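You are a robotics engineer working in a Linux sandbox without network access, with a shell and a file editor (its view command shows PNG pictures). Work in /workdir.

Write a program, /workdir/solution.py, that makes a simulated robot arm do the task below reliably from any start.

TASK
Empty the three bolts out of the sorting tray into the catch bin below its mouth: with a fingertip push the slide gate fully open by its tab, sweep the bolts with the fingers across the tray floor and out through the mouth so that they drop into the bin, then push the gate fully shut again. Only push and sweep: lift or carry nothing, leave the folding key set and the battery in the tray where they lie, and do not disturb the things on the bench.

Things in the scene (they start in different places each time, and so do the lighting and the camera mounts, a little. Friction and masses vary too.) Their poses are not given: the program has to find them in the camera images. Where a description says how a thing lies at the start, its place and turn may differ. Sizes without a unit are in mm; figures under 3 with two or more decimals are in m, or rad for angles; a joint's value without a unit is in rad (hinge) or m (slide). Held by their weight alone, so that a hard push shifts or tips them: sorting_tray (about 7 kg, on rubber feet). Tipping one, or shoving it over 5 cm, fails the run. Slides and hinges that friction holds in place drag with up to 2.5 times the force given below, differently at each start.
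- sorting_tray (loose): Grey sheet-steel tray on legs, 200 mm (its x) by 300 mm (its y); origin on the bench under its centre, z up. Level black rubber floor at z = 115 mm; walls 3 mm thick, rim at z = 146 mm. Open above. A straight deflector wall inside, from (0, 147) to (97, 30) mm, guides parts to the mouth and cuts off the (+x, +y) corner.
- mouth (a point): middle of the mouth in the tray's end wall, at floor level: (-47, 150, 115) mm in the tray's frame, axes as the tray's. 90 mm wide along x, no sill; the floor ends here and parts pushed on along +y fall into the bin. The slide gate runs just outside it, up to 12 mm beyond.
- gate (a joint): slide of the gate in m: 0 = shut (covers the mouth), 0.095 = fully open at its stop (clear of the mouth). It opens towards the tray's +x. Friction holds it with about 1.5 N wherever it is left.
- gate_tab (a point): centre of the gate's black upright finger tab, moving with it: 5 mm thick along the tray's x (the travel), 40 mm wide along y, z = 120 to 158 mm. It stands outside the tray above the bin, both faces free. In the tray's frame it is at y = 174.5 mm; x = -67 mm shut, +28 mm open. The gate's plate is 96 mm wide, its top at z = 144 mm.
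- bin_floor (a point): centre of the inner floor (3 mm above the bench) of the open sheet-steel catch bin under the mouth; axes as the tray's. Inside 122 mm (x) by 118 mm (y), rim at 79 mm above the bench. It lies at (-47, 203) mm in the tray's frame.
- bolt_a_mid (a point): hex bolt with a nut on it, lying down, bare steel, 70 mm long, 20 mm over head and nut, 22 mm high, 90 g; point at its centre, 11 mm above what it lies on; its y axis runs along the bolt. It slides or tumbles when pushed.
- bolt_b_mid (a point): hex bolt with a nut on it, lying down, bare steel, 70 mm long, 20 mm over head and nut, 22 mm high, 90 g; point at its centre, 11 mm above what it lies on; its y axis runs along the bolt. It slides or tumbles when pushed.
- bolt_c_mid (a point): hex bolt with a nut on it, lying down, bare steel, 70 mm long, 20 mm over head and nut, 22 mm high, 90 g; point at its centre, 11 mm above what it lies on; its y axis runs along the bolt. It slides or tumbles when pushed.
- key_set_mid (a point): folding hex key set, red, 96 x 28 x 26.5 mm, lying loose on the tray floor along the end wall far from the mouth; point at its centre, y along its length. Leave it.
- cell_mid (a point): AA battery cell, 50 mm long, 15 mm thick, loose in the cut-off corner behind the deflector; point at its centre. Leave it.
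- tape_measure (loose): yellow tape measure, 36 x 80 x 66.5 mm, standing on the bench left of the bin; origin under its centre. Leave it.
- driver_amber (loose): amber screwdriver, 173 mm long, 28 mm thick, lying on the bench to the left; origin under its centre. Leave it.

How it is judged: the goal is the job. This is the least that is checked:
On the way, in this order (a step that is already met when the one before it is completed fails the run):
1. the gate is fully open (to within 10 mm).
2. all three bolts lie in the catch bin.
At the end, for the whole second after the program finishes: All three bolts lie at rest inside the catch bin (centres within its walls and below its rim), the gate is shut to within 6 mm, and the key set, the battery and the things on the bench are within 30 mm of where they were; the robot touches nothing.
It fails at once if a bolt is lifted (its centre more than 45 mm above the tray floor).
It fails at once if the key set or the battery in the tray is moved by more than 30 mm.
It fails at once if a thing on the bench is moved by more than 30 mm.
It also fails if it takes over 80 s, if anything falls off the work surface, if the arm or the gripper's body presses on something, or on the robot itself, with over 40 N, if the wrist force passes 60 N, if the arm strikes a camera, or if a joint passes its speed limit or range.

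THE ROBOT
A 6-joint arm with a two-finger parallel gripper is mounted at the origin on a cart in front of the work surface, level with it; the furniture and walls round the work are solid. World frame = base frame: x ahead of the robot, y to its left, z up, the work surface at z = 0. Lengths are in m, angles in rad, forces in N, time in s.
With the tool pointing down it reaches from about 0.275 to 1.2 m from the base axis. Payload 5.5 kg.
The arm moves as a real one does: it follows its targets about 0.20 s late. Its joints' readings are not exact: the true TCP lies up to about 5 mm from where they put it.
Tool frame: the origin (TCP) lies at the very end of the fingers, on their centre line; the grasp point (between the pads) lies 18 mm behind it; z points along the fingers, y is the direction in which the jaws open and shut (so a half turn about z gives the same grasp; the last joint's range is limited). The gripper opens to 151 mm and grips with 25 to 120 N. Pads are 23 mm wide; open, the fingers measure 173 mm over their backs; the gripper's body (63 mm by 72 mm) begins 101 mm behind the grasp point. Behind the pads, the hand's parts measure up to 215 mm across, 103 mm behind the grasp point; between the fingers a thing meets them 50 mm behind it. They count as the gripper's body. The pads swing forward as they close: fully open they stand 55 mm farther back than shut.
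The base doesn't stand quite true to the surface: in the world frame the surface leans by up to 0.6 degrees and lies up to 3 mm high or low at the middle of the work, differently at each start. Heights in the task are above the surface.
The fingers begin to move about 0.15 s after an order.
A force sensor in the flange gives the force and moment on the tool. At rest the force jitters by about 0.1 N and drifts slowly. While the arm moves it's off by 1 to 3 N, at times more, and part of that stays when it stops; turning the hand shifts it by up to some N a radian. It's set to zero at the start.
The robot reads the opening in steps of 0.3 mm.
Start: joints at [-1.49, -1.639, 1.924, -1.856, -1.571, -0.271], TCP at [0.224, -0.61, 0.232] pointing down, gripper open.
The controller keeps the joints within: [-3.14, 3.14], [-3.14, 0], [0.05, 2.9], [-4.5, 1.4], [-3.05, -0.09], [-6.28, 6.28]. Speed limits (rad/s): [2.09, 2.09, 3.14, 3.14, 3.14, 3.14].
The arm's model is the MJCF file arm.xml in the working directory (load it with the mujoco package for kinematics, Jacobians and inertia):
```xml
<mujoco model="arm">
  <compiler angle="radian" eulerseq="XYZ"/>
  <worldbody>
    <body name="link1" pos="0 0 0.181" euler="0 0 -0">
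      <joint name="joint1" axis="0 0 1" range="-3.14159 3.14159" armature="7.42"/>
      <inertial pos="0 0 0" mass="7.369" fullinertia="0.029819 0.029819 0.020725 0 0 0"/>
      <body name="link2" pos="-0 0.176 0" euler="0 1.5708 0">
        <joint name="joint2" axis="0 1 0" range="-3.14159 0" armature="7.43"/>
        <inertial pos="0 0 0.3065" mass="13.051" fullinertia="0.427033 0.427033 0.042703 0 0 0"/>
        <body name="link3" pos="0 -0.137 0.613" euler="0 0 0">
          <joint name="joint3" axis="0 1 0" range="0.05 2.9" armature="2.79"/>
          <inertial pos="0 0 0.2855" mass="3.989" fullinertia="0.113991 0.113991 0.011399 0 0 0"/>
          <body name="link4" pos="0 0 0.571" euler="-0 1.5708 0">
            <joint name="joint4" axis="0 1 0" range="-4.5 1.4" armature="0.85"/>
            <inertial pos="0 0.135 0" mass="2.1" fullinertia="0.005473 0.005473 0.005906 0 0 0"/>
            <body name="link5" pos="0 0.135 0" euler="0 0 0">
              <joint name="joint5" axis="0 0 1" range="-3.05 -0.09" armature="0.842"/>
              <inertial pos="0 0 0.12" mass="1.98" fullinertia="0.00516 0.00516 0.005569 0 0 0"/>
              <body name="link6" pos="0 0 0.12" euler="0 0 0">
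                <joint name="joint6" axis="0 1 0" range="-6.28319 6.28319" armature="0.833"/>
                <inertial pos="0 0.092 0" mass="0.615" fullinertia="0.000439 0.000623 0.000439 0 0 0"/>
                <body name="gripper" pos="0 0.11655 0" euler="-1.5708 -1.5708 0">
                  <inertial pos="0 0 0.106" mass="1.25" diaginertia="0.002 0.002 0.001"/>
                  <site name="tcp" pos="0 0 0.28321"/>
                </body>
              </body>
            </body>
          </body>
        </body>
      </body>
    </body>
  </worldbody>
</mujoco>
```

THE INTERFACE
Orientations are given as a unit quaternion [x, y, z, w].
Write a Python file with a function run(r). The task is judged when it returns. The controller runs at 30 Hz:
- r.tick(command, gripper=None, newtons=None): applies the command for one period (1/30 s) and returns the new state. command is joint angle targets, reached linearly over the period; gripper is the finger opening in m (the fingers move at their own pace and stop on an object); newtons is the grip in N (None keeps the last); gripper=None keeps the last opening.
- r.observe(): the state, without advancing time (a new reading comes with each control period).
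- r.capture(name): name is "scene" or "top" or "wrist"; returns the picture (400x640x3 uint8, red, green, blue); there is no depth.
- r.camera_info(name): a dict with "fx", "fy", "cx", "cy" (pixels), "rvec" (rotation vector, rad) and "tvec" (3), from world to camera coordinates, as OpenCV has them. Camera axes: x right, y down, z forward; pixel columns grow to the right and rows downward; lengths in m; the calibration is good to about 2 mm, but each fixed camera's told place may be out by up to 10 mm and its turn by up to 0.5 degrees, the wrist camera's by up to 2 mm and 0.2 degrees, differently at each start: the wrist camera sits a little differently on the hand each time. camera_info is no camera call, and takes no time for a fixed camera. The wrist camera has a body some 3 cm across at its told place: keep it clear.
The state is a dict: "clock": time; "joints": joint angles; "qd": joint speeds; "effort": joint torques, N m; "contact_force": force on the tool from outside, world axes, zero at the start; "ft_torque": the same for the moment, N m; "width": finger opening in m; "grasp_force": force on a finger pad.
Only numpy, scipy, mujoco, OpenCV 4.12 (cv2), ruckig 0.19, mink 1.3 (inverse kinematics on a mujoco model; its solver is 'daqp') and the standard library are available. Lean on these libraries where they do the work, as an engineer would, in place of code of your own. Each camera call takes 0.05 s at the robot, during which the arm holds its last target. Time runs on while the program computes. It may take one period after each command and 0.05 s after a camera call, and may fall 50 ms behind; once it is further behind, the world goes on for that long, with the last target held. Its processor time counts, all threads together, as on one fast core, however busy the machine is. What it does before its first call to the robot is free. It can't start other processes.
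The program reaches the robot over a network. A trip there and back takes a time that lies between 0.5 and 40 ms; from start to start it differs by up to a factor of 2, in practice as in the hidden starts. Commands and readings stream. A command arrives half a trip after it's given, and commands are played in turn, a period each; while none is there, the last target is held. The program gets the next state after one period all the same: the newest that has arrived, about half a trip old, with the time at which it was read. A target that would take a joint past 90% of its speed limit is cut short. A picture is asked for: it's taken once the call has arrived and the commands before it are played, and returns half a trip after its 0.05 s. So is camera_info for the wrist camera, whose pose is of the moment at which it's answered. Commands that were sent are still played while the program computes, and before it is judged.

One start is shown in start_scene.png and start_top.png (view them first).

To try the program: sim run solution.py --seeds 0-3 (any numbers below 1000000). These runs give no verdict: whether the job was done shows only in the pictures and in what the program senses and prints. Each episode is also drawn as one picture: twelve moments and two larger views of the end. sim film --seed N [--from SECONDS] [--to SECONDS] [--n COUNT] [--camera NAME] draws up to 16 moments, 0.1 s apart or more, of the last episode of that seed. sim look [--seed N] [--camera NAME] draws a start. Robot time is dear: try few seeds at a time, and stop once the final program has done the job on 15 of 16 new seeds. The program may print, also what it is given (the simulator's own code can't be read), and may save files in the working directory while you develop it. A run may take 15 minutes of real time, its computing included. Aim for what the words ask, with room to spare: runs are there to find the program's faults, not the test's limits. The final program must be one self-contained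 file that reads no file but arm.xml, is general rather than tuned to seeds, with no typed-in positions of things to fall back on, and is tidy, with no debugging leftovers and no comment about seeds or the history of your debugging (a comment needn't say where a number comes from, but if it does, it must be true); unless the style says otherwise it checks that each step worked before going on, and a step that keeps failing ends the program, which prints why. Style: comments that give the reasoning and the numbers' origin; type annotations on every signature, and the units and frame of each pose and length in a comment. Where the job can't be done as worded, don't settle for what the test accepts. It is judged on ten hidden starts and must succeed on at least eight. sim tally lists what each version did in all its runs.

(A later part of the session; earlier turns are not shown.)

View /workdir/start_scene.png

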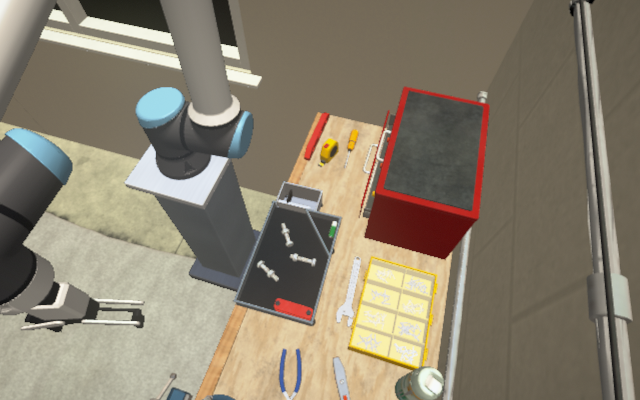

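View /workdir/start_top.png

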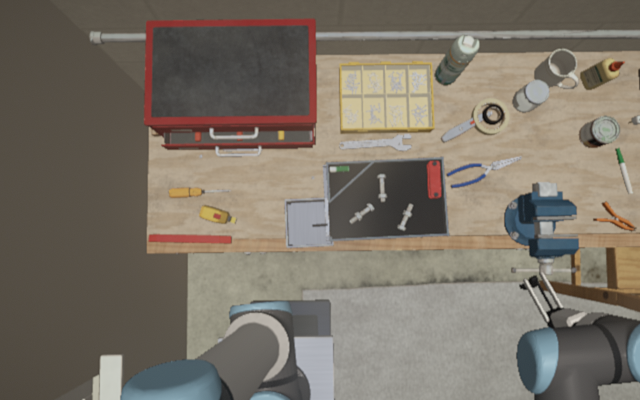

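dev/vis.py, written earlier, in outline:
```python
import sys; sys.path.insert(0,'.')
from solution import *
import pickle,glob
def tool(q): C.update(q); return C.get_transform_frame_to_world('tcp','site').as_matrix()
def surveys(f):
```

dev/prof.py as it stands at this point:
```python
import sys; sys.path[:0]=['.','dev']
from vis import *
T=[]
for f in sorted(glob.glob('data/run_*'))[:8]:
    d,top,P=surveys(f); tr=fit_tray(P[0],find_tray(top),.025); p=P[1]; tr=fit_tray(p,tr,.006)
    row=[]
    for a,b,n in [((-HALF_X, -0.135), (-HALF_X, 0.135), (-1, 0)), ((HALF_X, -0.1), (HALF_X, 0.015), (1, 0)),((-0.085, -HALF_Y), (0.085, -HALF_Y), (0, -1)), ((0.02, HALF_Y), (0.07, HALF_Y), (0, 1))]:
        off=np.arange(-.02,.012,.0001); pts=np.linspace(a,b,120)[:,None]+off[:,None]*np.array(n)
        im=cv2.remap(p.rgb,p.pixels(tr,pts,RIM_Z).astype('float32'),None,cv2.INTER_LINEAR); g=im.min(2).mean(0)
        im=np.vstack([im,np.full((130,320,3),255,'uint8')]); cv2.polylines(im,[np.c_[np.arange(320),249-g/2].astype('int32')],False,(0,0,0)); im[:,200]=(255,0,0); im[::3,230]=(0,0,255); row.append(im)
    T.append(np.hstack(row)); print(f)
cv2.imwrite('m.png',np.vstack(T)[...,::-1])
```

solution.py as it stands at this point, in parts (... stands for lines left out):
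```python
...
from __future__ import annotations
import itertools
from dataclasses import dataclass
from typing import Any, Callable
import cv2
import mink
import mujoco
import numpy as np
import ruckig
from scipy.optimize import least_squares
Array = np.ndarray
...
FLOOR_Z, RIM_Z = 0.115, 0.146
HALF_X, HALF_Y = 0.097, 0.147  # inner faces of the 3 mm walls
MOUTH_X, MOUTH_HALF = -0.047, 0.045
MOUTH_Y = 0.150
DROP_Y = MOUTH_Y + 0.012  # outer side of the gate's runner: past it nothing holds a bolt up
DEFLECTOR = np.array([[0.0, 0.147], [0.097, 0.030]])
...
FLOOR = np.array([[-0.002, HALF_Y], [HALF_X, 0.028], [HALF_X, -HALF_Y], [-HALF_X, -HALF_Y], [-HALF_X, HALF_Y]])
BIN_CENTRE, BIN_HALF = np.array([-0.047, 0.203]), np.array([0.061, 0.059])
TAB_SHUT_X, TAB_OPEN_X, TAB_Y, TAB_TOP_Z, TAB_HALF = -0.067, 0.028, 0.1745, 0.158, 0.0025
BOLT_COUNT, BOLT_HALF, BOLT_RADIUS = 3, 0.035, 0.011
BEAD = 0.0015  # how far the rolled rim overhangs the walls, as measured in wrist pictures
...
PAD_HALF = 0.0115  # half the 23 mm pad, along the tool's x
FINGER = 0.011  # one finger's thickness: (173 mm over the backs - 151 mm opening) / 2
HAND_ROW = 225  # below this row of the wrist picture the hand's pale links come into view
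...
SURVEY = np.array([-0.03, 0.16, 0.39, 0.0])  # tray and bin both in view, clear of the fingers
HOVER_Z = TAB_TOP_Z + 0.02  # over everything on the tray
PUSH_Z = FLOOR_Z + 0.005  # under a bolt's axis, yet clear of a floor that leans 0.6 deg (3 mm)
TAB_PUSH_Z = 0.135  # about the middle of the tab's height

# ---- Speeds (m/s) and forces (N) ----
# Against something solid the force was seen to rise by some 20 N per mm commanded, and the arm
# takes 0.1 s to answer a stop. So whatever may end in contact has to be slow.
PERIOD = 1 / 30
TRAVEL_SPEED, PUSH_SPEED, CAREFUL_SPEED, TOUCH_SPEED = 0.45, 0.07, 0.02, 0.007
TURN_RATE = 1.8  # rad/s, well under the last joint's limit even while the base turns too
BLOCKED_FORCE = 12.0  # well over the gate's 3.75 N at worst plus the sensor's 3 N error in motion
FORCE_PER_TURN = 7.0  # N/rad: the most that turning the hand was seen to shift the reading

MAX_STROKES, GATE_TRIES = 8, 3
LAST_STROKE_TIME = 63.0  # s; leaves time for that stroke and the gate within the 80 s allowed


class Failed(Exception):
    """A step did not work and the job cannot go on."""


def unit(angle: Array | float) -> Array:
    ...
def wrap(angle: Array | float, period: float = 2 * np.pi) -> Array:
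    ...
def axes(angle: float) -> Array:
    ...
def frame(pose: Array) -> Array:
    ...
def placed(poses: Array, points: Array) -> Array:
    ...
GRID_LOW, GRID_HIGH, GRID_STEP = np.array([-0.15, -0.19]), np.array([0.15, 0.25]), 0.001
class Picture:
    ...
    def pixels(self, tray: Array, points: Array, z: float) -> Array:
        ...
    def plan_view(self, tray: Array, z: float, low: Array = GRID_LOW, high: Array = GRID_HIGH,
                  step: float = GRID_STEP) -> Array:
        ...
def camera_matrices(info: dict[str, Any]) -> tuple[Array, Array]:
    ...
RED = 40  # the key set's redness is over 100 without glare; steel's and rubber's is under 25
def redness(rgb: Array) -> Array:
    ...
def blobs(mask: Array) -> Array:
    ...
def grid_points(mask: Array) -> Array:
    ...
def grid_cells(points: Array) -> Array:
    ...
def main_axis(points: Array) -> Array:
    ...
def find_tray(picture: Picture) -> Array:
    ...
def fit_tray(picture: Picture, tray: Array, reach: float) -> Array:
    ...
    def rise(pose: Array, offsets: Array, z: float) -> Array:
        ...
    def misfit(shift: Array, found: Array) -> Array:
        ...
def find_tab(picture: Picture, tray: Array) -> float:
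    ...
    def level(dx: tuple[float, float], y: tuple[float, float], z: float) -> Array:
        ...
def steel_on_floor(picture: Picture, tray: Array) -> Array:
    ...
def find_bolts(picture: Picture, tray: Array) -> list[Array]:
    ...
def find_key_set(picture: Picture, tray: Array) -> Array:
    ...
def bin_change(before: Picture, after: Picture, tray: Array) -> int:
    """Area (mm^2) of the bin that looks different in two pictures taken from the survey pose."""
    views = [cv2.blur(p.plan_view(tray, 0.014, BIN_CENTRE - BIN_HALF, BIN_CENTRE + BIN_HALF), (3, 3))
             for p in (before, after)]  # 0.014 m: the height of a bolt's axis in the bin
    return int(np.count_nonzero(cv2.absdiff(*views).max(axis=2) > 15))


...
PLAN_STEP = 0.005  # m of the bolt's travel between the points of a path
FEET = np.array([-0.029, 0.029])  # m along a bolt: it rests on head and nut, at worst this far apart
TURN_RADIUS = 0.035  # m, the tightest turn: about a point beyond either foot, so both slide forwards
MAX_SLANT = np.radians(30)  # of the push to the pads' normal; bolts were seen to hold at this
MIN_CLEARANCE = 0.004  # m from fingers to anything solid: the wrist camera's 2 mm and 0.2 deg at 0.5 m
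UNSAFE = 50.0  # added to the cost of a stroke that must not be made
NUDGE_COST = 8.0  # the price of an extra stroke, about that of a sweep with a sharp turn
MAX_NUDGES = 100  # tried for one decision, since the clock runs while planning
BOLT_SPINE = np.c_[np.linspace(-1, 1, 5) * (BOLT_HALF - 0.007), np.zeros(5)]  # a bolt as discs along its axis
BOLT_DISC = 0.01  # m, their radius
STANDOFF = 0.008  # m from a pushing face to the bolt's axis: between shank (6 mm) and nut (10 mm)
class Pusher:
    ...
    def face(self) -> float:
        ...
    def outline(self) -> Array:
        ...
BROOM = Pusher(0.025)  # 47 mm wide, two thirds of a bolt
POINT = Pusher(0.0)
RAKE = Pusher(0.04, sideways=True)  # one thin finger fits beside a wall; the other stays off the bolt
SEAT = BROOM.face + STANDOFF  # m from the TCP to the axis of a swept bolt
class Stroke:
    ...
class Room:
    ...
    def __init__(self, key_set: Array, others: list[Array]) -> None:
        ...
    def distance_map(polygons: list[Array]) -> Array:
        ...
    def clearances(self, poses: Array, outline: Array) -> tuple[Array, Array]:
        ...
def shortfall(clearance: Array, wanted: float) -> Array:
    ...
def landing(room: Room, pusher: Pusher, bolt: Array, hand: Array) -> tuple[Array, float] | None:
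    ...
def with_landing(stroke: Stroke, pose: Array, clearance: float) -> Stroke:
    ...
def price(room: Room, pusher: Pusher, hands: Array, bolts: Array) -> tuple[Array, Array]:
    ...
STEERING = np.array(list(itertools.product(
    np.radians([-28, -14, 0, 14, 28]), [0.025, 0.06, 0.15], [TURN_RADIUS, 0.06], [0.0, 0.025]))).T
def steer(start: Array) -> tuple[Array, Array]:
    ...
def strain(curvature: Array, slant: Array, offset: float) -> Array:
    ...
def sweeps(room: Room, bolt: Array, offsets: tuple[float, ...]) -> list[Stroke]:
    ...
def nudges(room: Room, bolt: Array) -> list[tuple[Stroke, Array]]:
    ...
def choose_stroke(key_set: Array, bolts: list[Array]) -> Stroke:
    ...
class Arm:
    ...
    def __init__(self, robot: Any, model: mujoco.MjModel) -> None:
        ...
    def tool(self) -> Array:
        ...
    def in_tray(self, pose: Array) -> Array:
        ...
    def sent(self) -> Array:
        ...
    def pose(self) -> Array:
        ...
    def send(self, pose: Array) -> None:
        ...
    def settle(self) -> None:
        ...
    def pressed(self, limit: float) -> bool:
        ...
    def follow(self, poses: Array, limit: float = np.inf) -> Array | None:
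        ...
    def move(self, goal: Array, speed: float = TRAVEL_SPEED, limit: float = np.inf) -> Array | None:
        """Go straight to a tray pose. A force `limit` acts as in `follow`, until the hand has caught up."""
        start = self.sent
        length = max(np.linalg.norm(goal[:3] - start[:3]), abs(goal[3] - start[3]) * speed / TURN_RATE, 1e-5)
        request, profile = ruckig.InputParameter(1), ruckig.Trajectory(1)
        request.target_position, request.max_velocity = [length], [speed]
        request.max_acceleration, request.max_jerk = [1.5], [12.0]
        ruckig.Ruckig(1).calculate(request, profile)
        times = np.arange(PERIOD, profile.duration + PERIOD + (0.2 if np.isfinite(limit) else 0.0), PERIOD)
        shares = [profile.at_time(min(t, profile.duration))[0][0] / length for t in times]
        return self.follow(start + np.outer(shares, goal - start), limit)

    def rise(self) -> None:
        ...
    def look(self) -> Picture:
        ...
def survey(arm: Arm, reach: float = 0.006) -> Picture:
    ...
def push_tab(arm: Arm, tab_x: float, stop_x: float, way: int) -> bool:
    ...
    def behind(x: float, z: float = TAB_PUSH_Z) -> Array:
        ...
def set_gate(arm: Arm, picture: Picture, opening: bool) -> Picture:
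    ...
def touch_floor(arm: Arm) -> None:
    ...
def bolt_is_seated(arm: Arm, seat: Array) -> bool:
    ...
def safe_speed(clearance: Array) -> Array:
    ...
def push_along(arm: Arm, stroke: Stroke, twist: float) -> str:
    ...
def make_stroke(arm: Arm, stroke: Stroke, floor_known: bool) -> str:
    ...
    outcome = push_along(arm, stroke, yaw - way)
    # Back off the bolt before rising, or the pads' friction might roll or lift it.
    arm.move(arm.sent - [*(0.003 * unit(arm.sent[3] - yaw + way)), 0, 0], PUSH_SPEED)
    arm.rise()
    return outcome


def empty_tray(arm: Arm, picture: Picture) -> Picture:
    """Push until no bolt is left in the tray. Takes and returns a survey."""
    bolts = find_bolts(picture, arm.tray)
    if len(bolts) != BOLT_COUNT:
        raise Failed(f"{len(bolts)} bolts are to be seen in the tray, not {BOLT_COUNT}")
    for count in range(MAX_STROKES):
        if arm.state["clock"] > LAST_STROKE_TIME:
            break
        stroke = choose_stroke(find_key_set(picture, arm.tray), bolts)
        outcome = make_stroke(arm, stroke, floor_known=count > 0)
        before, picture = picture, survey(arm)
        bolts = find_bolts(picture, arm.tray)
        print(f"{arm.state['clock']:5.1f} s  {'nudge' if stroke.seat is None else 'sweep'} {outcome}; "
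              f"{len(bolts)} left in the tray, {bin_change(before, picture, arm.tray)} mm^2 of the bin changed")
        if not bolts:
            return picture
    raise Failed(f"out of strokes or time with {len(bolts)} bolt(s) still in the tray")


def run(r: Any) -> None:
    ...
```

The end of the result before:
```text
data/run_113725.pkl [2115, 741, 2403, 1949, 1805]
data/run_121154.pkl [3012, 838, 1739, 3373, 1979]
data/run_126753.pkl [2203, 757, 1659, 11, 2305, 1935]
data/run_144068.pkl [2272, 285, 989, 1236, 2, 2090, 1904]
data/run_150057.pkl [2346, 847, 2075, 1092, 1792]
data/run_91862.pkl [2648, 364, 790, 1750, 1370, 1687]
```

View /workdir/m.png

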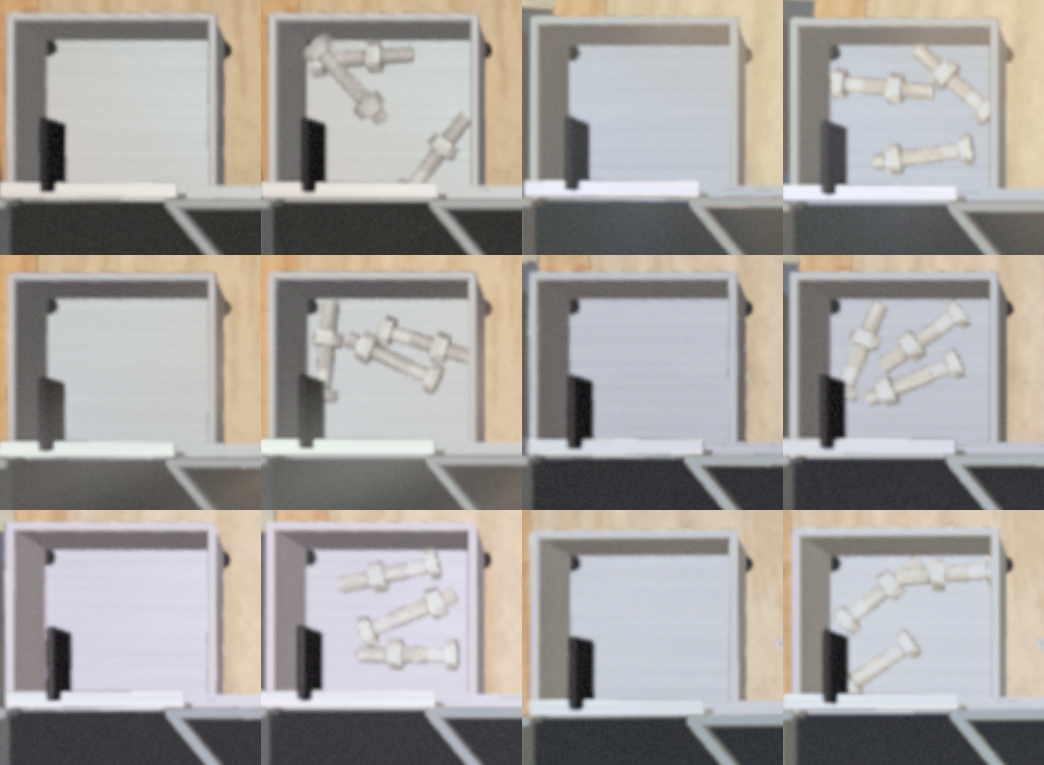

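```bash
cd /workdir; python3 - <<'E'
s=open('solution.py').read()
def rep(a,b):
    global s
    assert s.count(a)==1,(s.count(a),a); s=s.replace(a,b)
rep('''    views = [cv2.blur(p.plan_view(tray, 0.014, BIN_CENTRE - BIN_HALF, BIN_CENTRE + BIN_HALF), (3, 3))
             for p in (before, after)]  # 0.014 m: the height of a bolt's axis in the bin
''','''    # At the height of a bolt's axis there, and short of the walls and the gate, whose edges would flicker.
    low, high = BIN_CENTRE - BIN_HALF + [0.006, 0.025], BIN_CENTRE + BIN_HALF - [0.016, 0.006]
    views = [cv2.blur(picture.plan_view(tray, 0.003 + BOLT_RADIUS, low, high), (3, 3)) for picture in (before, after)]
''')
a=s.index("def empty_tray(")
s=s[:a]+'''def empty_tray(arm: Arm, picture: Picture) -> tuple[Picture, int]:
    """Push until no bolt is left in the tray. Returns the last survey and how many were seen to reach the bin."""
    bolts, arrived = find_bolts(picture, arm.tray), 0
    if len(bolts) != BOLT_COUNT:
        raise Failed(f"{len(bolts)} bolts are to be seen in the tray, not {BOLT_COUNT}")
    for count in range(MAX_STROKES):
        if arm.state["clock"] > LAST_STROKE_TIME:
            break
        stroke = choose_stroke(find_key_set(picture, arm.tray), bolts)
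        outcome = make_stroke(arm, stroke, floor_known=count > 0)
        before, picture = picture, survey(arm)
        bolts_before, bolts = len(bolts), find_bolts(picture, arm.tray)
        if bin_change(before, picture, arm.tray) > 150:  # mm^2, a sixth of a bolt: it may be partly hidden
            arrived += max(bolts_before - len(bolts), 0)
        print(f"{arm.state['clock']:5.1f} s  {'sweep' if stroke.pusher is BROOM else 'nudge'} {outcome}: "
              f"{len(bolts)} left in the tray, {arrived} seen to reach the bin")
        if not bolts:
            return picture, arrived
    raise Failed(f"out of strokes or time with {len(bolts)} bolt(s) still in the tray")


def run(r: Any) -> None:
    """Do the job with robot `r`, or stop and print why not."""
    arm = Arm(r, mujoco.MjModel.from_xml_path("arm.xml"))
    try:
        intrinsic, extrinsic = camera_matrices(r.camera_info("top"))
        arm.tray = find_tray(Picture(r.capture("top"), intrinsic @ extrinsic))
        picture = survey(arm, reach=0.025)  # the top camera's 10 mm and 0.5 deg at 1.3 m
        picture = set_gate(arm, picture, opening=True)
        picture, arrived = empty_tray(arm, picture)
        set_gate(arm, picture, opening=False)
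    except Failed as reason:
        print(f"Stopped: {reason}.")
        arm.rise()
        return
    # A bolt can land out of sight under the gate, and none could be fetched back, so this is only reported.
    doubt = "" if arrived >= BOLT_COUNT else f", but only {arrived} were seen to reach the bin"
    print(f"Done: the bolts are out of the tray and the gate is shut{doubt}.")
'''
rep("TOUCH_SPEED = 0.45,","TOUCH_SPEED = 0.55,")
rep("TURN_RATE = 1.8  # rad/s, well under the last joint's limit even while the base turns too","TURN_RATE = 2.0  # rad/s, under the last joint's 3.14 even while the base turns too")
rep("[1.5], [12.0]","[2.0], [16.0]  # m/s^2, m/s^3")
rep("LAST_STROKE_TIME = 63.0  # s; leaves time for that stroke and the gate within the 80 s allowed","LAST_STROKE_TIME = 62.0  # s: a stroke takes about 9 s and the gate 8 s, of the 80 s allowed")
open('solution.py','w').write(s)
import sys; sys.path[:0]=['.','dev']
from vis import *
for f in sorted(glob.glob('data/run_*')):
    d,top,P=surveys(f); tr=fit_tray(P[0],find_tray(top),.025); tr=fit_tray(P[-1],tr,.006)
    print(f,[bin_change(a,b,tr) for a,b in zip(P,P[1:])])
    print('   redness',[ (np.percentile(redness(P[1].plan_view(tr,.126,np.array([-.09,-.09]),np.array([.06,.06]))),99.5)), np.median(redness(P[1].plan_view(tr,.135,np.array([.02,-.13]),np.array([.07,-.12]))))])
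E
awk 'length>120{print FILENAME": "FNR}' solution.py; cat solution.py
```

```text
data/run_113725.pkl [480, 691, 2072, 1692, 492]
   redness [np.float64(8.0), np.float64(126.0)]
data/run_121154.pkl [526, 705, 1638, 3198, 408]
   redness [np.float64(11.0), np.float64(124.0)]
data/run_126753.pkl [408, 647, 1573, 0, 2245, 422]
   redness [np.float64(10.0), np.float64(131.0)]
data/run_144068.pkl [620, 0, 739, 1162, 2, 1942, 381]
   redness [np.float64(8.0), np.float64(125.0)]
data/run_150057.pkl [662, 805, 1807, 1032, 364]
   redness [np.float64(8.0), np.float64(131.0)]
data/run_91862.pkl [600, 0, 583, 1515, 1277, 460]
   redness [np.float64(7.0), np.float64(125.0)]
solution.py: 707
"""Open the tray's gate, sweep the three bolts into the catch bin, and shut the gate again.

The fingers, a little parted, make a broom with two points of contact. A bolt pushed broadside
lies stably against both, so it can be steered along a curve to the mouth. A bolt that the broom
cannot get behind is first turned or shifted by a short nudge with a fingertip. The wrist
camera surveys the tray before every stroke and watches the bolt during a sweep.

Lengths are in m, angles in rad, forces in N, times in s. Frames:
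  world  the robot's base frame;
  tray   the task's tray frame: origin on the bench under its centre, +y towards the mouth.
A "pose" is (x, y, z, yaw), or (x, y, yaw) on the floor. For the hand it is the TCP's, tool pointing
down, and yaw is the direction of the tool's x axis: the side on which the wrist camera sits and the
way the broom pushes. For a bolt it is the middle of its length and the direction of its axis.
"""
from __future__ import annotations

import itertools
from dataclasses import dataclass
from typing import Any, Callable

import cv2
import mink
import mujoco
import numpy as np
import ruckig
from scipy.optimize import least_squares

Array = np.ndarray

# ---- The scene, from the task's description (tray frame, m) ----
FLOOR_Z, RIM_Z = 0.115, 0.146
HALF_X, HALF_Y = 0.097, 0.147  # inner faces of the 3 mm walls
MOUTH_X, MOUTH_HALF = -0.047, 0.045
MOUTH_Y = 0.150
DROP_Y = MOUTH_Y + 0.012  # outer side of the gate's runner: past it nothing holds a bolt up
DEFLECTOR = np.array([[0.0, 0.147], [0.097, 0.030]])
# The floor on the bolts' side of the deflector, whose face is half a wall off its centre line.
FLOOR = np.array([[-0.002, HALF_Y], [HALF_X, 0.028], [HALF_X, -HALF_Y], [-HALF_X, -HALF_Y], [-HALF_X, HALF_Y]])
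BIN_CENTRE, BIN_HALF = np.array([-0.047, 0.203]), np.array([0.061, 0.059])
TAB_SHUT_X, TAB_OPEN_X, TAB_Y, TAB_TOP_Z, TAB_HALF = -0.067, 0.028, 0.1745, 0.158, 0.0025
BOLT_COUNT, BOLT_HALF, BOLT_RADIUS = 3, 0.035, 0.011
BEAD = 0.0015  # how far the rolled rim overhangs the walls, as measured in wrist pictures

# ---- The hand (tool frame, m) ----
PAD_HALF = 0.0115  # half the 23 mm pad, along the tool's x
FINGER = 0.011  # one finger's thickness: (173 mm over the backs - 151 mm opening) / 2
HAND_ROW = 225  # below this row of the wrist picture the hand's pale links come into view

# ---- Hand poses and heights (tray frame, m) ----
SURVEY = np.array([-0.03, 0.16, 0.39, 0.0])  # tray and bin both in view, clear of the fingers
HOVER_Z = TAB_TOP_Z + 0.02  # over everything on the tray
PUSH_Z = FLOOR_Z + 0.005  # under a bolt's axis, yet clear of a floor that leans 0.6 deg (3 mm)
TAB_PUSH_Z = 0.135  # about the middle of the tab's height

# ---- Speeds (m/s) and forces (N) ----
# Against something solid the force was seen to rise by some 20 N per mm commanded, and the arm
# takes 0.1 s to answer a stop. So whatever may end in contact has to be slow.
PERIOD = 1 / 30
TRAVEL_SPEED, PUSH_SPEED, CAREFUL_SPEED, TOUCH_SPEED = 0.55, 0.07, 0.02, 0.007
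TURN_RATE = 2.0  # rad/s, under the last joint's 3.14 even while the base turns too
BLOCKED_FORCE = 12.0  # well over the gate's 3.75 N at worst plus the sensor's 3 N error in motion
FORCE_PER_TURN = 7.0  # N/rad: the most that turning the hand was seen to shift the reading

MAX_STROKES, GATE_TRIES = 8, 3
LAST_STROKE_TIME = 62.0  # s: a stroke takes about 9 s and the gate 8 s, of the 80 s allowed


class Failed(Exception):
    """A step did not work and the job cannot go on."""


def unit(angle: Array | float) -> Array:
    """Unit vector(s) in the plane, along a new last axis."""
    return np.stack([np.cos(angle), np.sin(angle)], axis=-1)


def wrap(angle: Array | float, period: float = 2 * np.pi) -> Array:
    """The equivalent angle nearest to zero."""
    return (angle + period / 2) % period - period / 2


def axes(angle: float) -> Array:
    """2x2 rotation: its columns are the "ahead" and "left" of something heading at `angle`."""
    return np.column_stack([unit(angle), unit(angle + np.pi / 2)])


def frame(pose: Array) -> Array:
    """4x4 transform of the upright frame at a pose (x, y, z, yaw)."""
    transform = np.eye(4)
    transform[:2, :2], transform[:3, 3] = axes(pose[3]), pose[:3]
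    return transform


def placed(poses: Array, points: Array) -> Array:
    """Points (n, 2), given as (ahead, left) of floor poses (..., 3), in the poses' frame: (..., n, 2)."""
    ahead = unit(poses[..., 2])[..., None, :]
    return poses[..., None, :2] + points[:, :1] * ahead + points[:, 1:] * ahead[..., ::-1] * [-1, 1]


# ============================================================================================ vision

# The grid on which the floor is viewed and mapped (tray frame, m); columns along x, rows along y.
GRID_LOW, GRID_HIGH, GRID_STEP = np.array([-0.15, -0.19]), np.array([0.15, 0.25]), 0.001


@dataclass
class Picture:
    """A camera picture with its calibration. `tray` arguments are the tray frame's world pose."""
    rgb: Array
    projection: Array  # 3x4, from world points (m) to homogeneous pixels

    def pixels(self, tray: Array, points: Array, z: float) -> Array:
        """Pixel (column, row) of tray points (..., 2) at tray height z."""
        matrix = self.projection @ frame(tray)
        scaled = points @ matrix[:, :2].T + z * matrix[:, 2] + matrix[:, 3]
        return scaled[..., :2] / scaled[..., 2:]

    def plan_view(self, tray: Array, z: float, low: Array = GRID_LOW, high: Array = GRID_HIGH,
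                  step: float = GRID_STEP) -> Array:
        """The picture resampled on the plane at tray height z, between tray corners low and high."""
        grid = np.array([[step, 0, low[0]], [0, step, low[1]], [0, 0, z], [0, 0, 1]])
        size = np.round((high - low) / step).astype(int) + 1
        return cv2.warpPerspective(self.rgb, self.projection @ frame(tray) @ grid, tuple(size),
                                   flags=cv2.INTER_LINEAR | cv2.WARP_INVERSE_MAP)


def camera_matrices(info: dict[str, Any]) -> tuple[Array, Array]:
    """The 3x4 intrinsic matrix and the 4x4 transform from world to camera."""
    intrinsic = np.array([[info["fx"], 0, info["cx"], 0], [0, info["fy"], info["cy"], 0], [0, 0, 1, 0]])
    extrinsic = np.eye(4)
    extrinsic[:3, :3] = cv2.Rodrigues(np.asarray(info["rvec"], float))[0]
    extrinsic[:3, 3] = info["tvec"]
    return intrinsic, extrinsic


RED = 40  # the key set's redness is over 100 without glare; steel's and rubber's is under 25


def redness(rgb: Array) -> Array:
    """By how many grey levels red exceeds green."""
    return rgb[..., 0].astype(int) - rgb[..., 1]


def blobs(mask: Array) -> Array:
    """A grid mask without its specks and lines, that is all under 5 mm wide."""
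    return cv2.morphologyEx(mask.astype(np.uint8), cv2.MORPH_OPEN, np.ones((5, 5), np.uint8))


def grid_points(mask: Array) -> Array:
    """Tray (x, y) of a grid mask's cells."""
    return np.argwhere(mask)[:, ::-1] * GRID_STEP + GRID_LOW


def grid_cells(points: Array) -> Array:
    """(column, row) of the grid cells nearest to tray points."""
    return np.round((np.clip(points, GRID_LOW, GRID_HIGH) - GRID_LOW) / GRID_STEP).astype(np.int32)


def main_axis(points: Array) -> Array:
    """Unit direction in which points (n, 2) spread most."""
    return np.linalg.eigh(np.cov(points.T))[1][:, 1]


def find_tray(picture: Picture) -> Array:
    """Rough world pose of the tray: the best match for a dark floor with pale rim, deflector and bin."""
    step, half = 0.003, 0.28  # m: about the top camera's pixel; half the template, bin included
    low, high = np.array([0.0, -0.9]), np.array([1.1, 0.7])  # world (x, y): the space before the robot
    view = picture.plan_view(np.zeros(4), (FLOOR_Z + RIM_Z) / 2, low, high, step)
    view = np.minimum(view.max(axis=2), 150).astype(np.float32)  # anything pale counts the same
    square = np.array([[-1, -1], [1, -1], [1, 1], [-1, 1]])
    inside = np.array([HALF_X, HALF_Y])
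    # The floor counts most along its edge, where no bolts lie and which fixes the pose.
    layers = [(square * (inside + 0.012), 1.0), (square * BIN_HALF * 0.7 + BIN_CENTRE, 0.3),
              (square * inside, -0.5), (square * (inside - 0.015), -0.15), (DEFLECTOR, 1.0)]
    best_contrast, best_pose = 0.0, np.zeros(4)
    for yaw in np.radians(np.arange(-30, 31, 2)):
        template = np.zeros((int(2 * half / step),) * 2, np.float32)
        for outline, weight in layers:
            cv2.fillPoly(template, [np.round((outline @ axes(yaw).T + half) / step).astype(np.int32)], weight)
        for part in (template > 0, template < 0):
            template[part] /= abs(template[part].sum())
        _, contrast, _, cell = cv2.minMaxLoc(cv2.matchTemplate(view, template, cv2.TM_CCORR))
        if contrast > best_contrast:
            best_contrast, best_pose = contrast, np.array([*(low + half + np.array(cell) * step), 0.0, yaw])
    if best_contrast < 10:  # grey levels between the pale parts and the dark
        raise Failed("the tray is not to be seen in the top camera's picture")
    return best_pose


def fit_tray(picture: Picture, tray: Array, reach: float) -> Array:
    """The tray's world pose, refined on its four walls in a survey, each sought within `reach` m."""
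    # Stretches of wall clear of corners, deflector and mouth: from, to, outward, whether its foot is in view.
    walls = [((-HALF_X, -0.135), (-HALF_X, 0.135), (-1, 0), True), ((HALF_X, -0.1), (HALF_X, 0.015), (1, 0), False),
             ((-0.085, -HALF_Y), (0.085, -HALF_Y), (0, -1), True), ((0.02, HALF_Y), (0.07, HALF_Y), (0, 1), False)]
    points = np.vstack([np.linspace(wall[0], wall[1], 30) for wall in walls])
    outward, foot_in_view = (np.repeat([wall[i] for wall in walls], 30, axis=0) for i in (2, 3))
    grey = cv2.GaussianBlur(picture.rgb.min(axis=2).astype(np.float32), (0, 0), 0.7)

    def rise(pose: Array, offsets: Array, z: float) -> Array:
        """Outward rise in brightness over 2 mm, at height z; one out of the dark counts for more."""
        inner, outer = (cv2.remap(grey, picture.pixels(
            pose, points[:, None] + (offsets[:, None] + d) * outward[:, None], z).astype(np.float32),
            None, cv2.INTER_LINEAR, borderMode=cv2.BORDER_REPLICATE) for d in (-0.001, 0.001))
        return np.maximum(outer - inner, 0) / np.sqrt(outer + inner + 1)

    def misfit(shift: Array, found: Array) -> Array:
        """Distances (m) off the walls for a shift (x, y, yaw, scale); scale takes up an error in height."""
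        return (((found - shift[:2]) @ axes(shift[2]) - points * (1 + shift[3])) * outward).sum(axis=1)

    for span in (reach, 0.004):
        # A wall's foot looks much like its rim, so where both show, they must be found together.
        offsets = np.arange(-span, span, 0.00025)
        evidence = rise(tray, offsets - BEAD, RIM_Z) + 0.7 * foot_in_view[:, None] * rise(tray, offsets, FLOOR_Z)
        found = points + offsets[evidence.argmax(axis=1)][:, None] * outward
        shift = np.zeros(4)
        for loss in ("soft_l1", "cauchy"):  # convex first, then one that ignores stray edges
            shift = least_squares(misfit, shift, loss=loss, f_scale=0.0005, args=(found,)).x
        tray = tray + [*(axes(tray[3]) @ shift[:2]), 0.0, shift[2]]
    if (np.abs(misfit(shift, found)) < 0.0015).reshape(len(walls), -1).mean(axis=1).min() < 0.3:
        raise Failed("the tray's walls are not where they should be in the wrist camera's picture")
    return tray


def find_tab(picture: Picture, tray: Array) -> float:
    """Tray x (m) of the black tab. Only local contrast is used, since glare can make black look grey."""
    xs = np.arange(TAB_SHUT_X - 0.008, TAB_OPEN_X + 0.008, 0.0005)
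    grey = picture.rgb.max(axis=2).astype(np.float32)

    def level(dx: tuple[float, float], y: tuple[float, float], z: float) -> Array:
        """Mean brightness, for a tab at each of xs, of the patch at height z spanning dx from it and y."""
        patch = np.array(list(itertools.product(np.linspace(*dx, 4), np.linspace(*y, 8))))
        pixels = picture.pixels(tray, patch + np.outer(xs, [1, 0])[:, None], z)
        return cv2.remap(grey, pixels.astype(np.float32), None, cv2.INTER_LINEAR).mean(axis=1)

    # The survey sees the tab's +x face, whose lower edge stands against the pale bin or bench...
    span, bottom = (TAB_Y - 0.008, TAB_Y + 0.015), 0.12
    edge = level((TAB_HALF, TAB_HALF + 0.003), span, bottom) - level((TAB_HALF - 0.003, TAB_HALF), span, bottom)
    # ...and the inner end of its top, a dark nick in the gate's white plate.
    span = (TAB_Y - 0.02, TAB_Y - 0.016)
    nick = level((-0.007, -0.004), span, TAB_TOP_Z) - level((-0.002, 0.002), span, TAB_TOP_Z)
    contrast = np.minimum(edge, nick) + edge
    if contrast.max() < 40:
        raise Failed("the gate's tab is not to be seen")
    return float(xs[contrast.argmax()])


def steel_on_floor(picture: Picture, tray: Array) -> Array:
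    """Tray (x, y) of the grid cells that show bare steel against the black floor."""
    # Keep the pixels whose rays pass inside both the rim and the floor's edge: the walls are pale too.
    clear = np.zeros(picture.rgb.shape[:2], np.uint8)
    clear[:HAND_ROW] = 255
    for z in (FLOOR_Z, RIM_Z):
        corners = np.round(picture.pixels(tray, FLOOR, z)).astype(np.int32)
        clear &= cv2.fillPoly(np.zeros_like(clear), [corners], 255)
    clear = Picture(clear, picture.projection).plan_view(tray, FLOOR_Z + BOLT_RADIUS)
    clear = cv2.erode(clear, np.ones((7, 7), np.uint8)) > 128
    view = picture.plan_view(tray, FLOOR_Z + BOLT_RADIUS)
    dim = view.min(axis=2)
    # Glare lightens parts of the picture, so measure against the floor's own level there: what is left
    # when everything narrower than 45 mm is taken out. Steel is a quarter of the way from that to white.
    floor = cv2.morphologyEx(cv2.blur(np.where(clear, dim, 255), (5, 5)), cv2.MORPH_OPEN, np.ones((45, 45), np.uint8))
    return grid_points(blobs(clear & (dim > 0.75 * floor + 0.25 * 255) & (redness(view) < RED)))


def find_bolts(picture: Picture, tray: Array) -> list[Array]:
    """Tray poses of the bolts on the floor. They are picked out one by one, so they may touch."""
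    points, bolts = steel_on_floor(picture, tray), []
    least, cell = 300, 0.002  # mm^2, a third of a bolt's outline; m, the search's resolution
    while len(points) > least:
< truncated lines 283-515 >
...           travel = np.cumsum(PLAN_STEP * unit((yaws[1:] + yaws[:-1]) / 2 + slant), axis=0)
            track = np.c_[bolt[:2] + np.vstack([[0, 0], travel]), yaws]
            hands, bolts = np.c_[placed(track, -seat[None])[:, 0], yaws], track - [0, 0, side]
            cost, clearance = price(room, pusher, hands[None], bolts[None])
            stroke = Stroke(cost[0] + extra + NUDGE_COST + 2 * abs(slant), pusher, hands, clearance[0])
            results.append((with_landing(stroke, *down), bolts[-1]))
    return results


def choose_stroke(key_set: Array, bolts: list[Array]) -> Stroke:
    """The cheapest sweep of any bolt, or a nudge if that and the sweep it makes possible come cheaper."""
    rooms = [Room(key_set, bolts[:i] + bolts[i + 1:]) for i in range(len(bolts))]
    options = [(stroke.cost, stroke) for room, bolt in zip(rooms, bolts)
               for stroke in sweeps(room, bolt, (-0.008, 0.0, 0.008)) if stroke.cost < UNSAFE]
    best_cost, best = min(options, key=lambda option: option[0], default=(np.inf, None))
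    candidates = [(stroke, room, outcome) for room, bolt in zip(rooms, bolts) if best_cost > 2 * NUDGE_COST
                  for stroke, outcome in nudges(room, bolt)]
    for stroke, room, outcome in sorted(candidates, key=lambda candidate: candidate[0].cost)[:MAX_NUDGES]:
        if stroke.cost > min(best_cost, UNSAFE):
            break
        # With no sweep in sight even then, the more room the bolt gains the better.
        stuck = 3 * UNSAFE - 1000 * room.clearances(outcome, BOLT_SPINE[1:-1])[0]
        cost = stroke.cost + min((sweep.cost for sweep in sweeps(room, outcome, (0.0,))), default=stuck)
        if cost < best_cost:
            best_cost, best = cost, stroke
    if best is None:
        raise Failed("there is no room to get the fingers behind any bolt that is left")
    return best


# ============================================================================================ motion

class Arm:
    """Moves the hand, pointing down, through poses in the tray frame."""

    def __init__(self, robot: Any, model: mujoco.MjModel) -> None:
        self.robot = robot
        self.state = robot.observe()
        self.commanded = mink.Configuration(model, self.state["joints"])
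        self.measured = mink.Configuration(model)
        self.task = mink.FrameTask("tcp", "site", position_cost=1.0, orientation_cost=1.0)
        self.tray = np.zeros(4)  # world pose of the tray frame
        self.gap = 0.0  # opening asked of the fingers, m
        tool = self.tool()
        self.goal = np.append(tool[:3, 3], np.arctan2(tool[1, 0], tool[0, 0]))  # world pose last sent
        self.force_zero, self.yaw_zero = np.zeros(3), self.goal[3]
        self.intrinsic, extrinsic = camera_matrices(robot.camera_info("wrist"))
        self.tool_to_camera = extrinsic @ tool

    def tool(self) -> Array:
        """4x4 world transform of the tool at the latest joint readings."""
        self.measured.update(self.state["joints"])
        return self.measured.get_transform_frame_to_world("tcp", "site").as_matrix()

    def in_tray(self, pose: Array) -> Array:
        """A world pose as a tray pose."""
        relative = pose - self.tray
        return np.append(relative[:2] @ axes(self.tray[3]), relative[2:])

    @property
    def sent(self) -> Array:
        """The tray pose last sent."""
        return self.in_tray(self.goal)

    @property
    def pose(self) -> Array:
        """The tray pose that the hand has, about 0.2 s behind the one sent."""
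        tool = self.tool()
        yaw = self.goal[3] + wrap(np.arctan2(tool[1, 0], tool[0, 0]) - self.goal[3])
        return self.in_tray(np.append(tool[:3, 3], yaw))

    def send(self, pose: Array) -> None:
        """Command a tray pose for one period."""
        self.goal = self.tray + np.append(axes(self.tray[3]) @ pose[:2], pose[2:])
        self.task.set_target(mink.SE3.from_matrix(frame(self.goal) @ np.diag([1.0, -1.0, -1.0, 1.0])))
        for _ in range(2):  # the steps are small, so two Newton steps are enough
            velocity = mink.solve_ik(self.commanded, [self.task], PERIOD, "daqp", damping=1e-8)
            self.commanded.integrate_inplace(velocity, PERIOD)
        self.state = self.robot.tick(self.commanded.q, gripper=self.gap, newtons=40)

    def settle(self) -> None:
        """Wait until hand and fingers have come to rest at their targets, then zero the force."""
        for _ in range(60):
            self.send(self.sent)
            error = (self.pose - self.sent) * [1, 1, 1, 0.2]  # 0.2 m: yaw as seen across the tray
            if np.linalg.norm(error) < 0.0005 and abs(self.state["width"] - self.gap) < 0.002:
                self.force_zero, self.yaw_zero = self.state["contact_force"].copy(), self.goal[3]
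                return
        raise Failed("the hand does not reach its target")

    def pressed(self, limit: float) -> bool:
        """Whether the force on the hand has passed `limit` N since the last rest."""
        allowance = FORCE_PER_TURN * abs(self.pose[3] + self.tray[3] - self.yaw_zero)
        return bool(np.linalg.norm(self.state["contact_force"] - self.force_zero) > limit + allowance)

    def follow(self, poses: Array, limit: float = np.inf) -> Array | None:
        """Send tray poses, one a period. If the force passes `limit` N, give way and return where it did."""
        for pose in poses:
            self.send(pose)
            if self.pressed(limit):
                contact = self.pose
                self.send(contact - (self.sent - contact) / 2)  # aiming short of it unloads the hand sooner
                return contact
        return None

    def move(self, goal: Array, speed: float = TRAVEL_SPEED, limit: float = np.inf) -> Array | None:
        """Go straight to a tray pose. A force `limit` acts as in `follow`, until the hand has caught up."""
        start = self.sent
        length = max(np.linalg.norm(goal[:3] - start[:3]), abs(goal[3] - start[3]) * speed / TURN_RATE, 1e-5)
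        request, profile = ruckig.InputParameter(1), ruckig.Trajectory(1)
        request.target_position, request.max_velocity = [length], [speed]
        request.max_acceleration, request.max_jerk = [2.0], [16.0]  # m/s^2, m/s^3
        ruckig.Ruckig(1).calculate(request, profile)
        times = np.arange(PERIOD, profile.duration + PERIOD + (0.2 if np.isfinite(limit) else 0.0), PERIOD)
        shares = [profile.at_time(min(t, profile.duration))[0][0] / length for t in times]
        return self.follow(start + np.outer(shares, goal - start), limit)

    def rise(self) -> None:
        """Go straight up until clear of the tray."""
        x, y, z, yaw = self.sent
        self.move(np.array([x, y, max(z, HOVER_Z), yaw]))

    def look(self) -> Picture:
        """A picture from the wrist camera."""
        rgb = self.robot.capture("wrist")
        self.state = self.robot.observe()
        return Picture(rgb, self.intrinsic @ self.tool_to_camera @ np.linalg.inv(self.tool()))


# =========================================================================================== the job

def survey(arm: Arm, reach: float = 0.006) -> Picture:
    """Look at tray and bin from above, and bring the tray's pose up to date (known to `reach` m)."""
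    arm.move(SURVEY)
    arm.settle()
    picture = arm.look()
    arm.tray = fit_tray(picture, arm.tray, reach)
    return picture


def push_tab(arm: Arm, tab_x: float, stop_x: float, way: int) -> bool:
    """Push the tab from tray x `tab_x` along `way` (+1, -1) to its stop at `stop_x`. True if that was felt."""
    margin = 0.008  # m, twice the error expected in the tray's place

    def behind(x: float, z: float = TAB_PUSH_Z) -> Array:
        """Tray pose with the fingertips against a tab at x, a little outboard to clear the runner."""
        return np.array([x - way * (PAD_HALF + TAB_HALF), TAB_Y + 0.005, z, 0.0])

    arm.gap = 0.0
    arm.move(behind(tab_x - way * margin, HOVER_Z))
    arm.settle()
    felt = False
    near_stop = stop_x - way * margin
    if (arm.move(behind(tab_x - way * margin), 2 * CAREFUL_SPEED, BLOCKED_FORCE) is None
            and arm.move(behind(near_stop), PUSH_SPEED, BLOCKED_FORCE) is None):
        felt = arm.move(behind(stop_x + way * margin), TOUCH_SPEED, BLOCKED_FORCE) is not None
    arm.move(arm.sent - [way * 0.005, 0, 0, 0], PUSH_SPEED)  # off the tab, so as not to rub it going up
    arm.rise()
    return felt


def set_gate(arm: Arm, picture: Picture, opening: bool) -> Picture:
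    """Push the gate fully open or shut, checking by touch and by sight. Takes and returns a survey."""
    stop_x, way, word = (TAB_OPEN_X, 1, "open") if opening else (TAB_SHUT_X, -1, "shut")
    for _ in range(GATE_TRIES):
        felt = push_tab(arm, find_tab(picture, arm.tray), stop_x, way)
        picture = survey(arm)
        short = way * (stop_x - find_tab(picture, arm.tray))
        print(f"{arm.state['clock']:5.1f} s  gate {word}: stop {'felt' if felt else 'not felt'}, "
              f"tab seen {1000 * short:+.1f} mm short of it")
        if felt and short < 0.004:
            return picture
    raise Failed(f"the gate would not go fully {word} in {GATE_TRIES} tries")


def touch_floor(arm: Arm) -> None:
    """Find the floor under the hand by touch, and correct the tray's height by it."""
    doubt = 0.01  # m: the bench's 3 mm and its lean, and the joint readings' 5 mm
    x, y, _, yaw = arm.sent
    if arm.move(np.array([x, y, FLOOR_Z + doubt, yaw]), CAREFUL_SPEED, BLOCKED_FORCE) is not None:
        raise Failed("the fingers met something well above the tray's floor")
    arm.settle()
    contact = arm.move(np.array([x, y, FLOOR_Z - doubt, yaw]), TOUCH_SPEED, 4.0)
    if contact is None:
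        raise Failed("the fingers did not find the tray's floor")
    arm.tray[2] += contact[2] - FLOOR_Z
    arm.move(np.array([x, y, PUSH_Z, yaw]), PUSH_SPEED)


def bolt_is_seated(arm: Arm, seat: Array) -> bool:
    """Whether the wrist camera shows a bolt lying across the broom, near its planned seat."""
    bolts = find_bolts(arm.look(), arm.tray)
    hand = arm.pose
    return any((np.abs((bolt[:2] - hand[:2]) @ axes(hand[3]) - seat) < 0.014).all()
               and abs(wrap(bolt[2] - hand[3] - np.pi / 2, np.pi)) < np.radians(25) for bolt in bolts)


def safe_speed(clearance: Array) -> Array:
    """Speed (m/s) for a clearance (m): slow enough to survive a knock where errors could cause one."""
    return np.interp(clearance, [MIN_CLEARANCE + 0.001, 0.01], [CAREFUL_SPEED, PUSH_SPEED])


def push_along(arm: Arm, stroke: Stroke, twist: float) -> str:
    """Follow a stroke, the tool turned `twist` rad from it, slowly where room is tight. Returns how it ended."""
    steps = np.diff(stroke.path, axis=0)
    durations = np.maximum(np.hypot(*steps[:, :2].T) / safe_speed(stroke.clearance[1:]), np.abs(steps[:, 2]) / TURN_RATE)
    times = np.append(0, np.cumsum(durations))
    ticks = np.arange(PERIOD, times[-1] + 0.3, PERIOD)  # 0.3 s more, for the hand to catch up
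    x, y, yaw = (np.interp(ticks, times, values) for values in stroke.path.T)
    poses = np.c_[x, y, np.full(len(ticks), PUSH_Z), yaw + twist]
    for start in range(0, len(poses), 12):  # a look every 0.4 s, at most 28 mm apart
        # Nearer the mouth than this, the bolt is no longer wholly against the black floor.
        watch = start > 0 and stroke.seat is not None and arm.pose[1] < HALF_Y - BOLT_HALF - SEAT
        if watch and not bolt_is_seated(arm, stroke.seat):
            return "stopped, the bolt slipped off the fingers"
        if arm.follow(poses[start:start + 12], BLOCKED_FORCE) is not None:
            return "stopped, something was in the way"
    return "done"


def make_stroke(arm: Arm, stroke: Stroke, floor_known: bool) -> str:
    """Come down behind a bolt, push, and rise again. Returns how it ended."""
    x, y, way = stroke.path[0]
    # A sweep needs the camera in front. For a nudge a half turn makes no odds: keep near the survey's yaw.
    yaw = way if stroke.pusher is BROOM else wrap(way + stroke.pusher.sideways * np.pi / 2, np.pi)
    arm.gap = stroke.pusher.gap
    arm.move(np.array([x, y, HOVER_Z, yaw]))
    arm.settle()
    # Quickly to just above the rim, with room for the doubt in height; from there on with care.
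    arm.move(np.array([x, y, RIM_Z + (0.003 if floor_known else 0.011), yaw]))
    if not floor_known:
        touch_floor(arm)
    elif arm.move(np.array([x, y, PUSH_Z, yaw]), safe_speed(stroke.clearance[0]), BLOCKED_FORCE) is not None:
        arm.rise()
        return "stopped, the fingers came down on something"
    outcome = push_along(arm, stroke, yaw - way)
    # Back off the bolt before rising, or the pads' friction might roll or lift it.
    arm.move(arm.sent - [*(0.003 * unit(arm.sent[3] - yaw + way)), 0, 0], PUSH_SPEED)
    arm.rise()
    return outcome


def empty_tray(arm: Arm, picture: Picture) -> tuple[Picture, int]:
    """Push until no bolt is left in the tray. Returns the last survey and how many were seen to reach the bin."""
    bolts, arrived = find_bolts(picture, arm.tray), 0
    if len(bolts) != BOLT_COUNT:
        raise Failed(f"{len(bolts)} bolts are to be seen in the tray, not {BOLT_COUNT}")
    for count in range(MAX_STROKES):
        if arm.state["clock"] > LAST_STROKE_TIME:
            break
        stroke = choose_stroke(find_key_set(picture, arm.tray), bolts)
        outcome = make_stroke(arm, stroke, floor_known=count > 0)
        before, picture = picture, survey(arm)
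        bolts_before, bolts = len(bolts), find_bolts(picture, arm.tray)
        if bin_change(before, picture, arm.tray) > 150:  # mm^2, a sixth of a bolt: it may be partly hidden
            arrived += max(bolts_before - len(bolts), 0)
        print(f"{arm.state['clock']:5.1f} s  {'sweep' if stroke.pusher is BROOM else 'nudge'} {outcome}: "
              f"{len(bolts)} left in the tray, {arrived} seen to reach the bin")
        if not bolts:
            return picture, arrived
    raise Failed(f"out of strokes or time with {len(bolts)} bolt(s) still in the tray")


def run(r: Any) -> None:
    """Do the job with robot `r`, or stop and print why not."""
    arm = Arm(r, mujoco.MjModel.from_xml_path("arm.xml"))
    try:
        intrinsic, extrinsic = camera_matrices(r.camera_info("top"))
        arm.tray = find_tray(Picture(r.capture("top"), intrinsic @ extrinsic))
        picture = survey(arm, reach=0.025)  # the top camera's 10 mm and 0.5 deg at 1.3 m
        picture = set_gate(arm, picture, opening=True)
        picture, arrived = empty_tray(arm, picture)
        set_gate(arm, picture, opening=False)
    except Failed as reason:
        print(f"Stopped: {reason}.")
        arm.rise()
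        return
    # A bolt can land out of sight under the gate, and none could be fetched back, so this is only reported.
    doubt = "" if arrived >= BOLT_COUNT else f", but only {arrived} were seen to reach the bin"
    print(f"Done: the bolts are out of the tray and the gate is shut{doubt}.")
```

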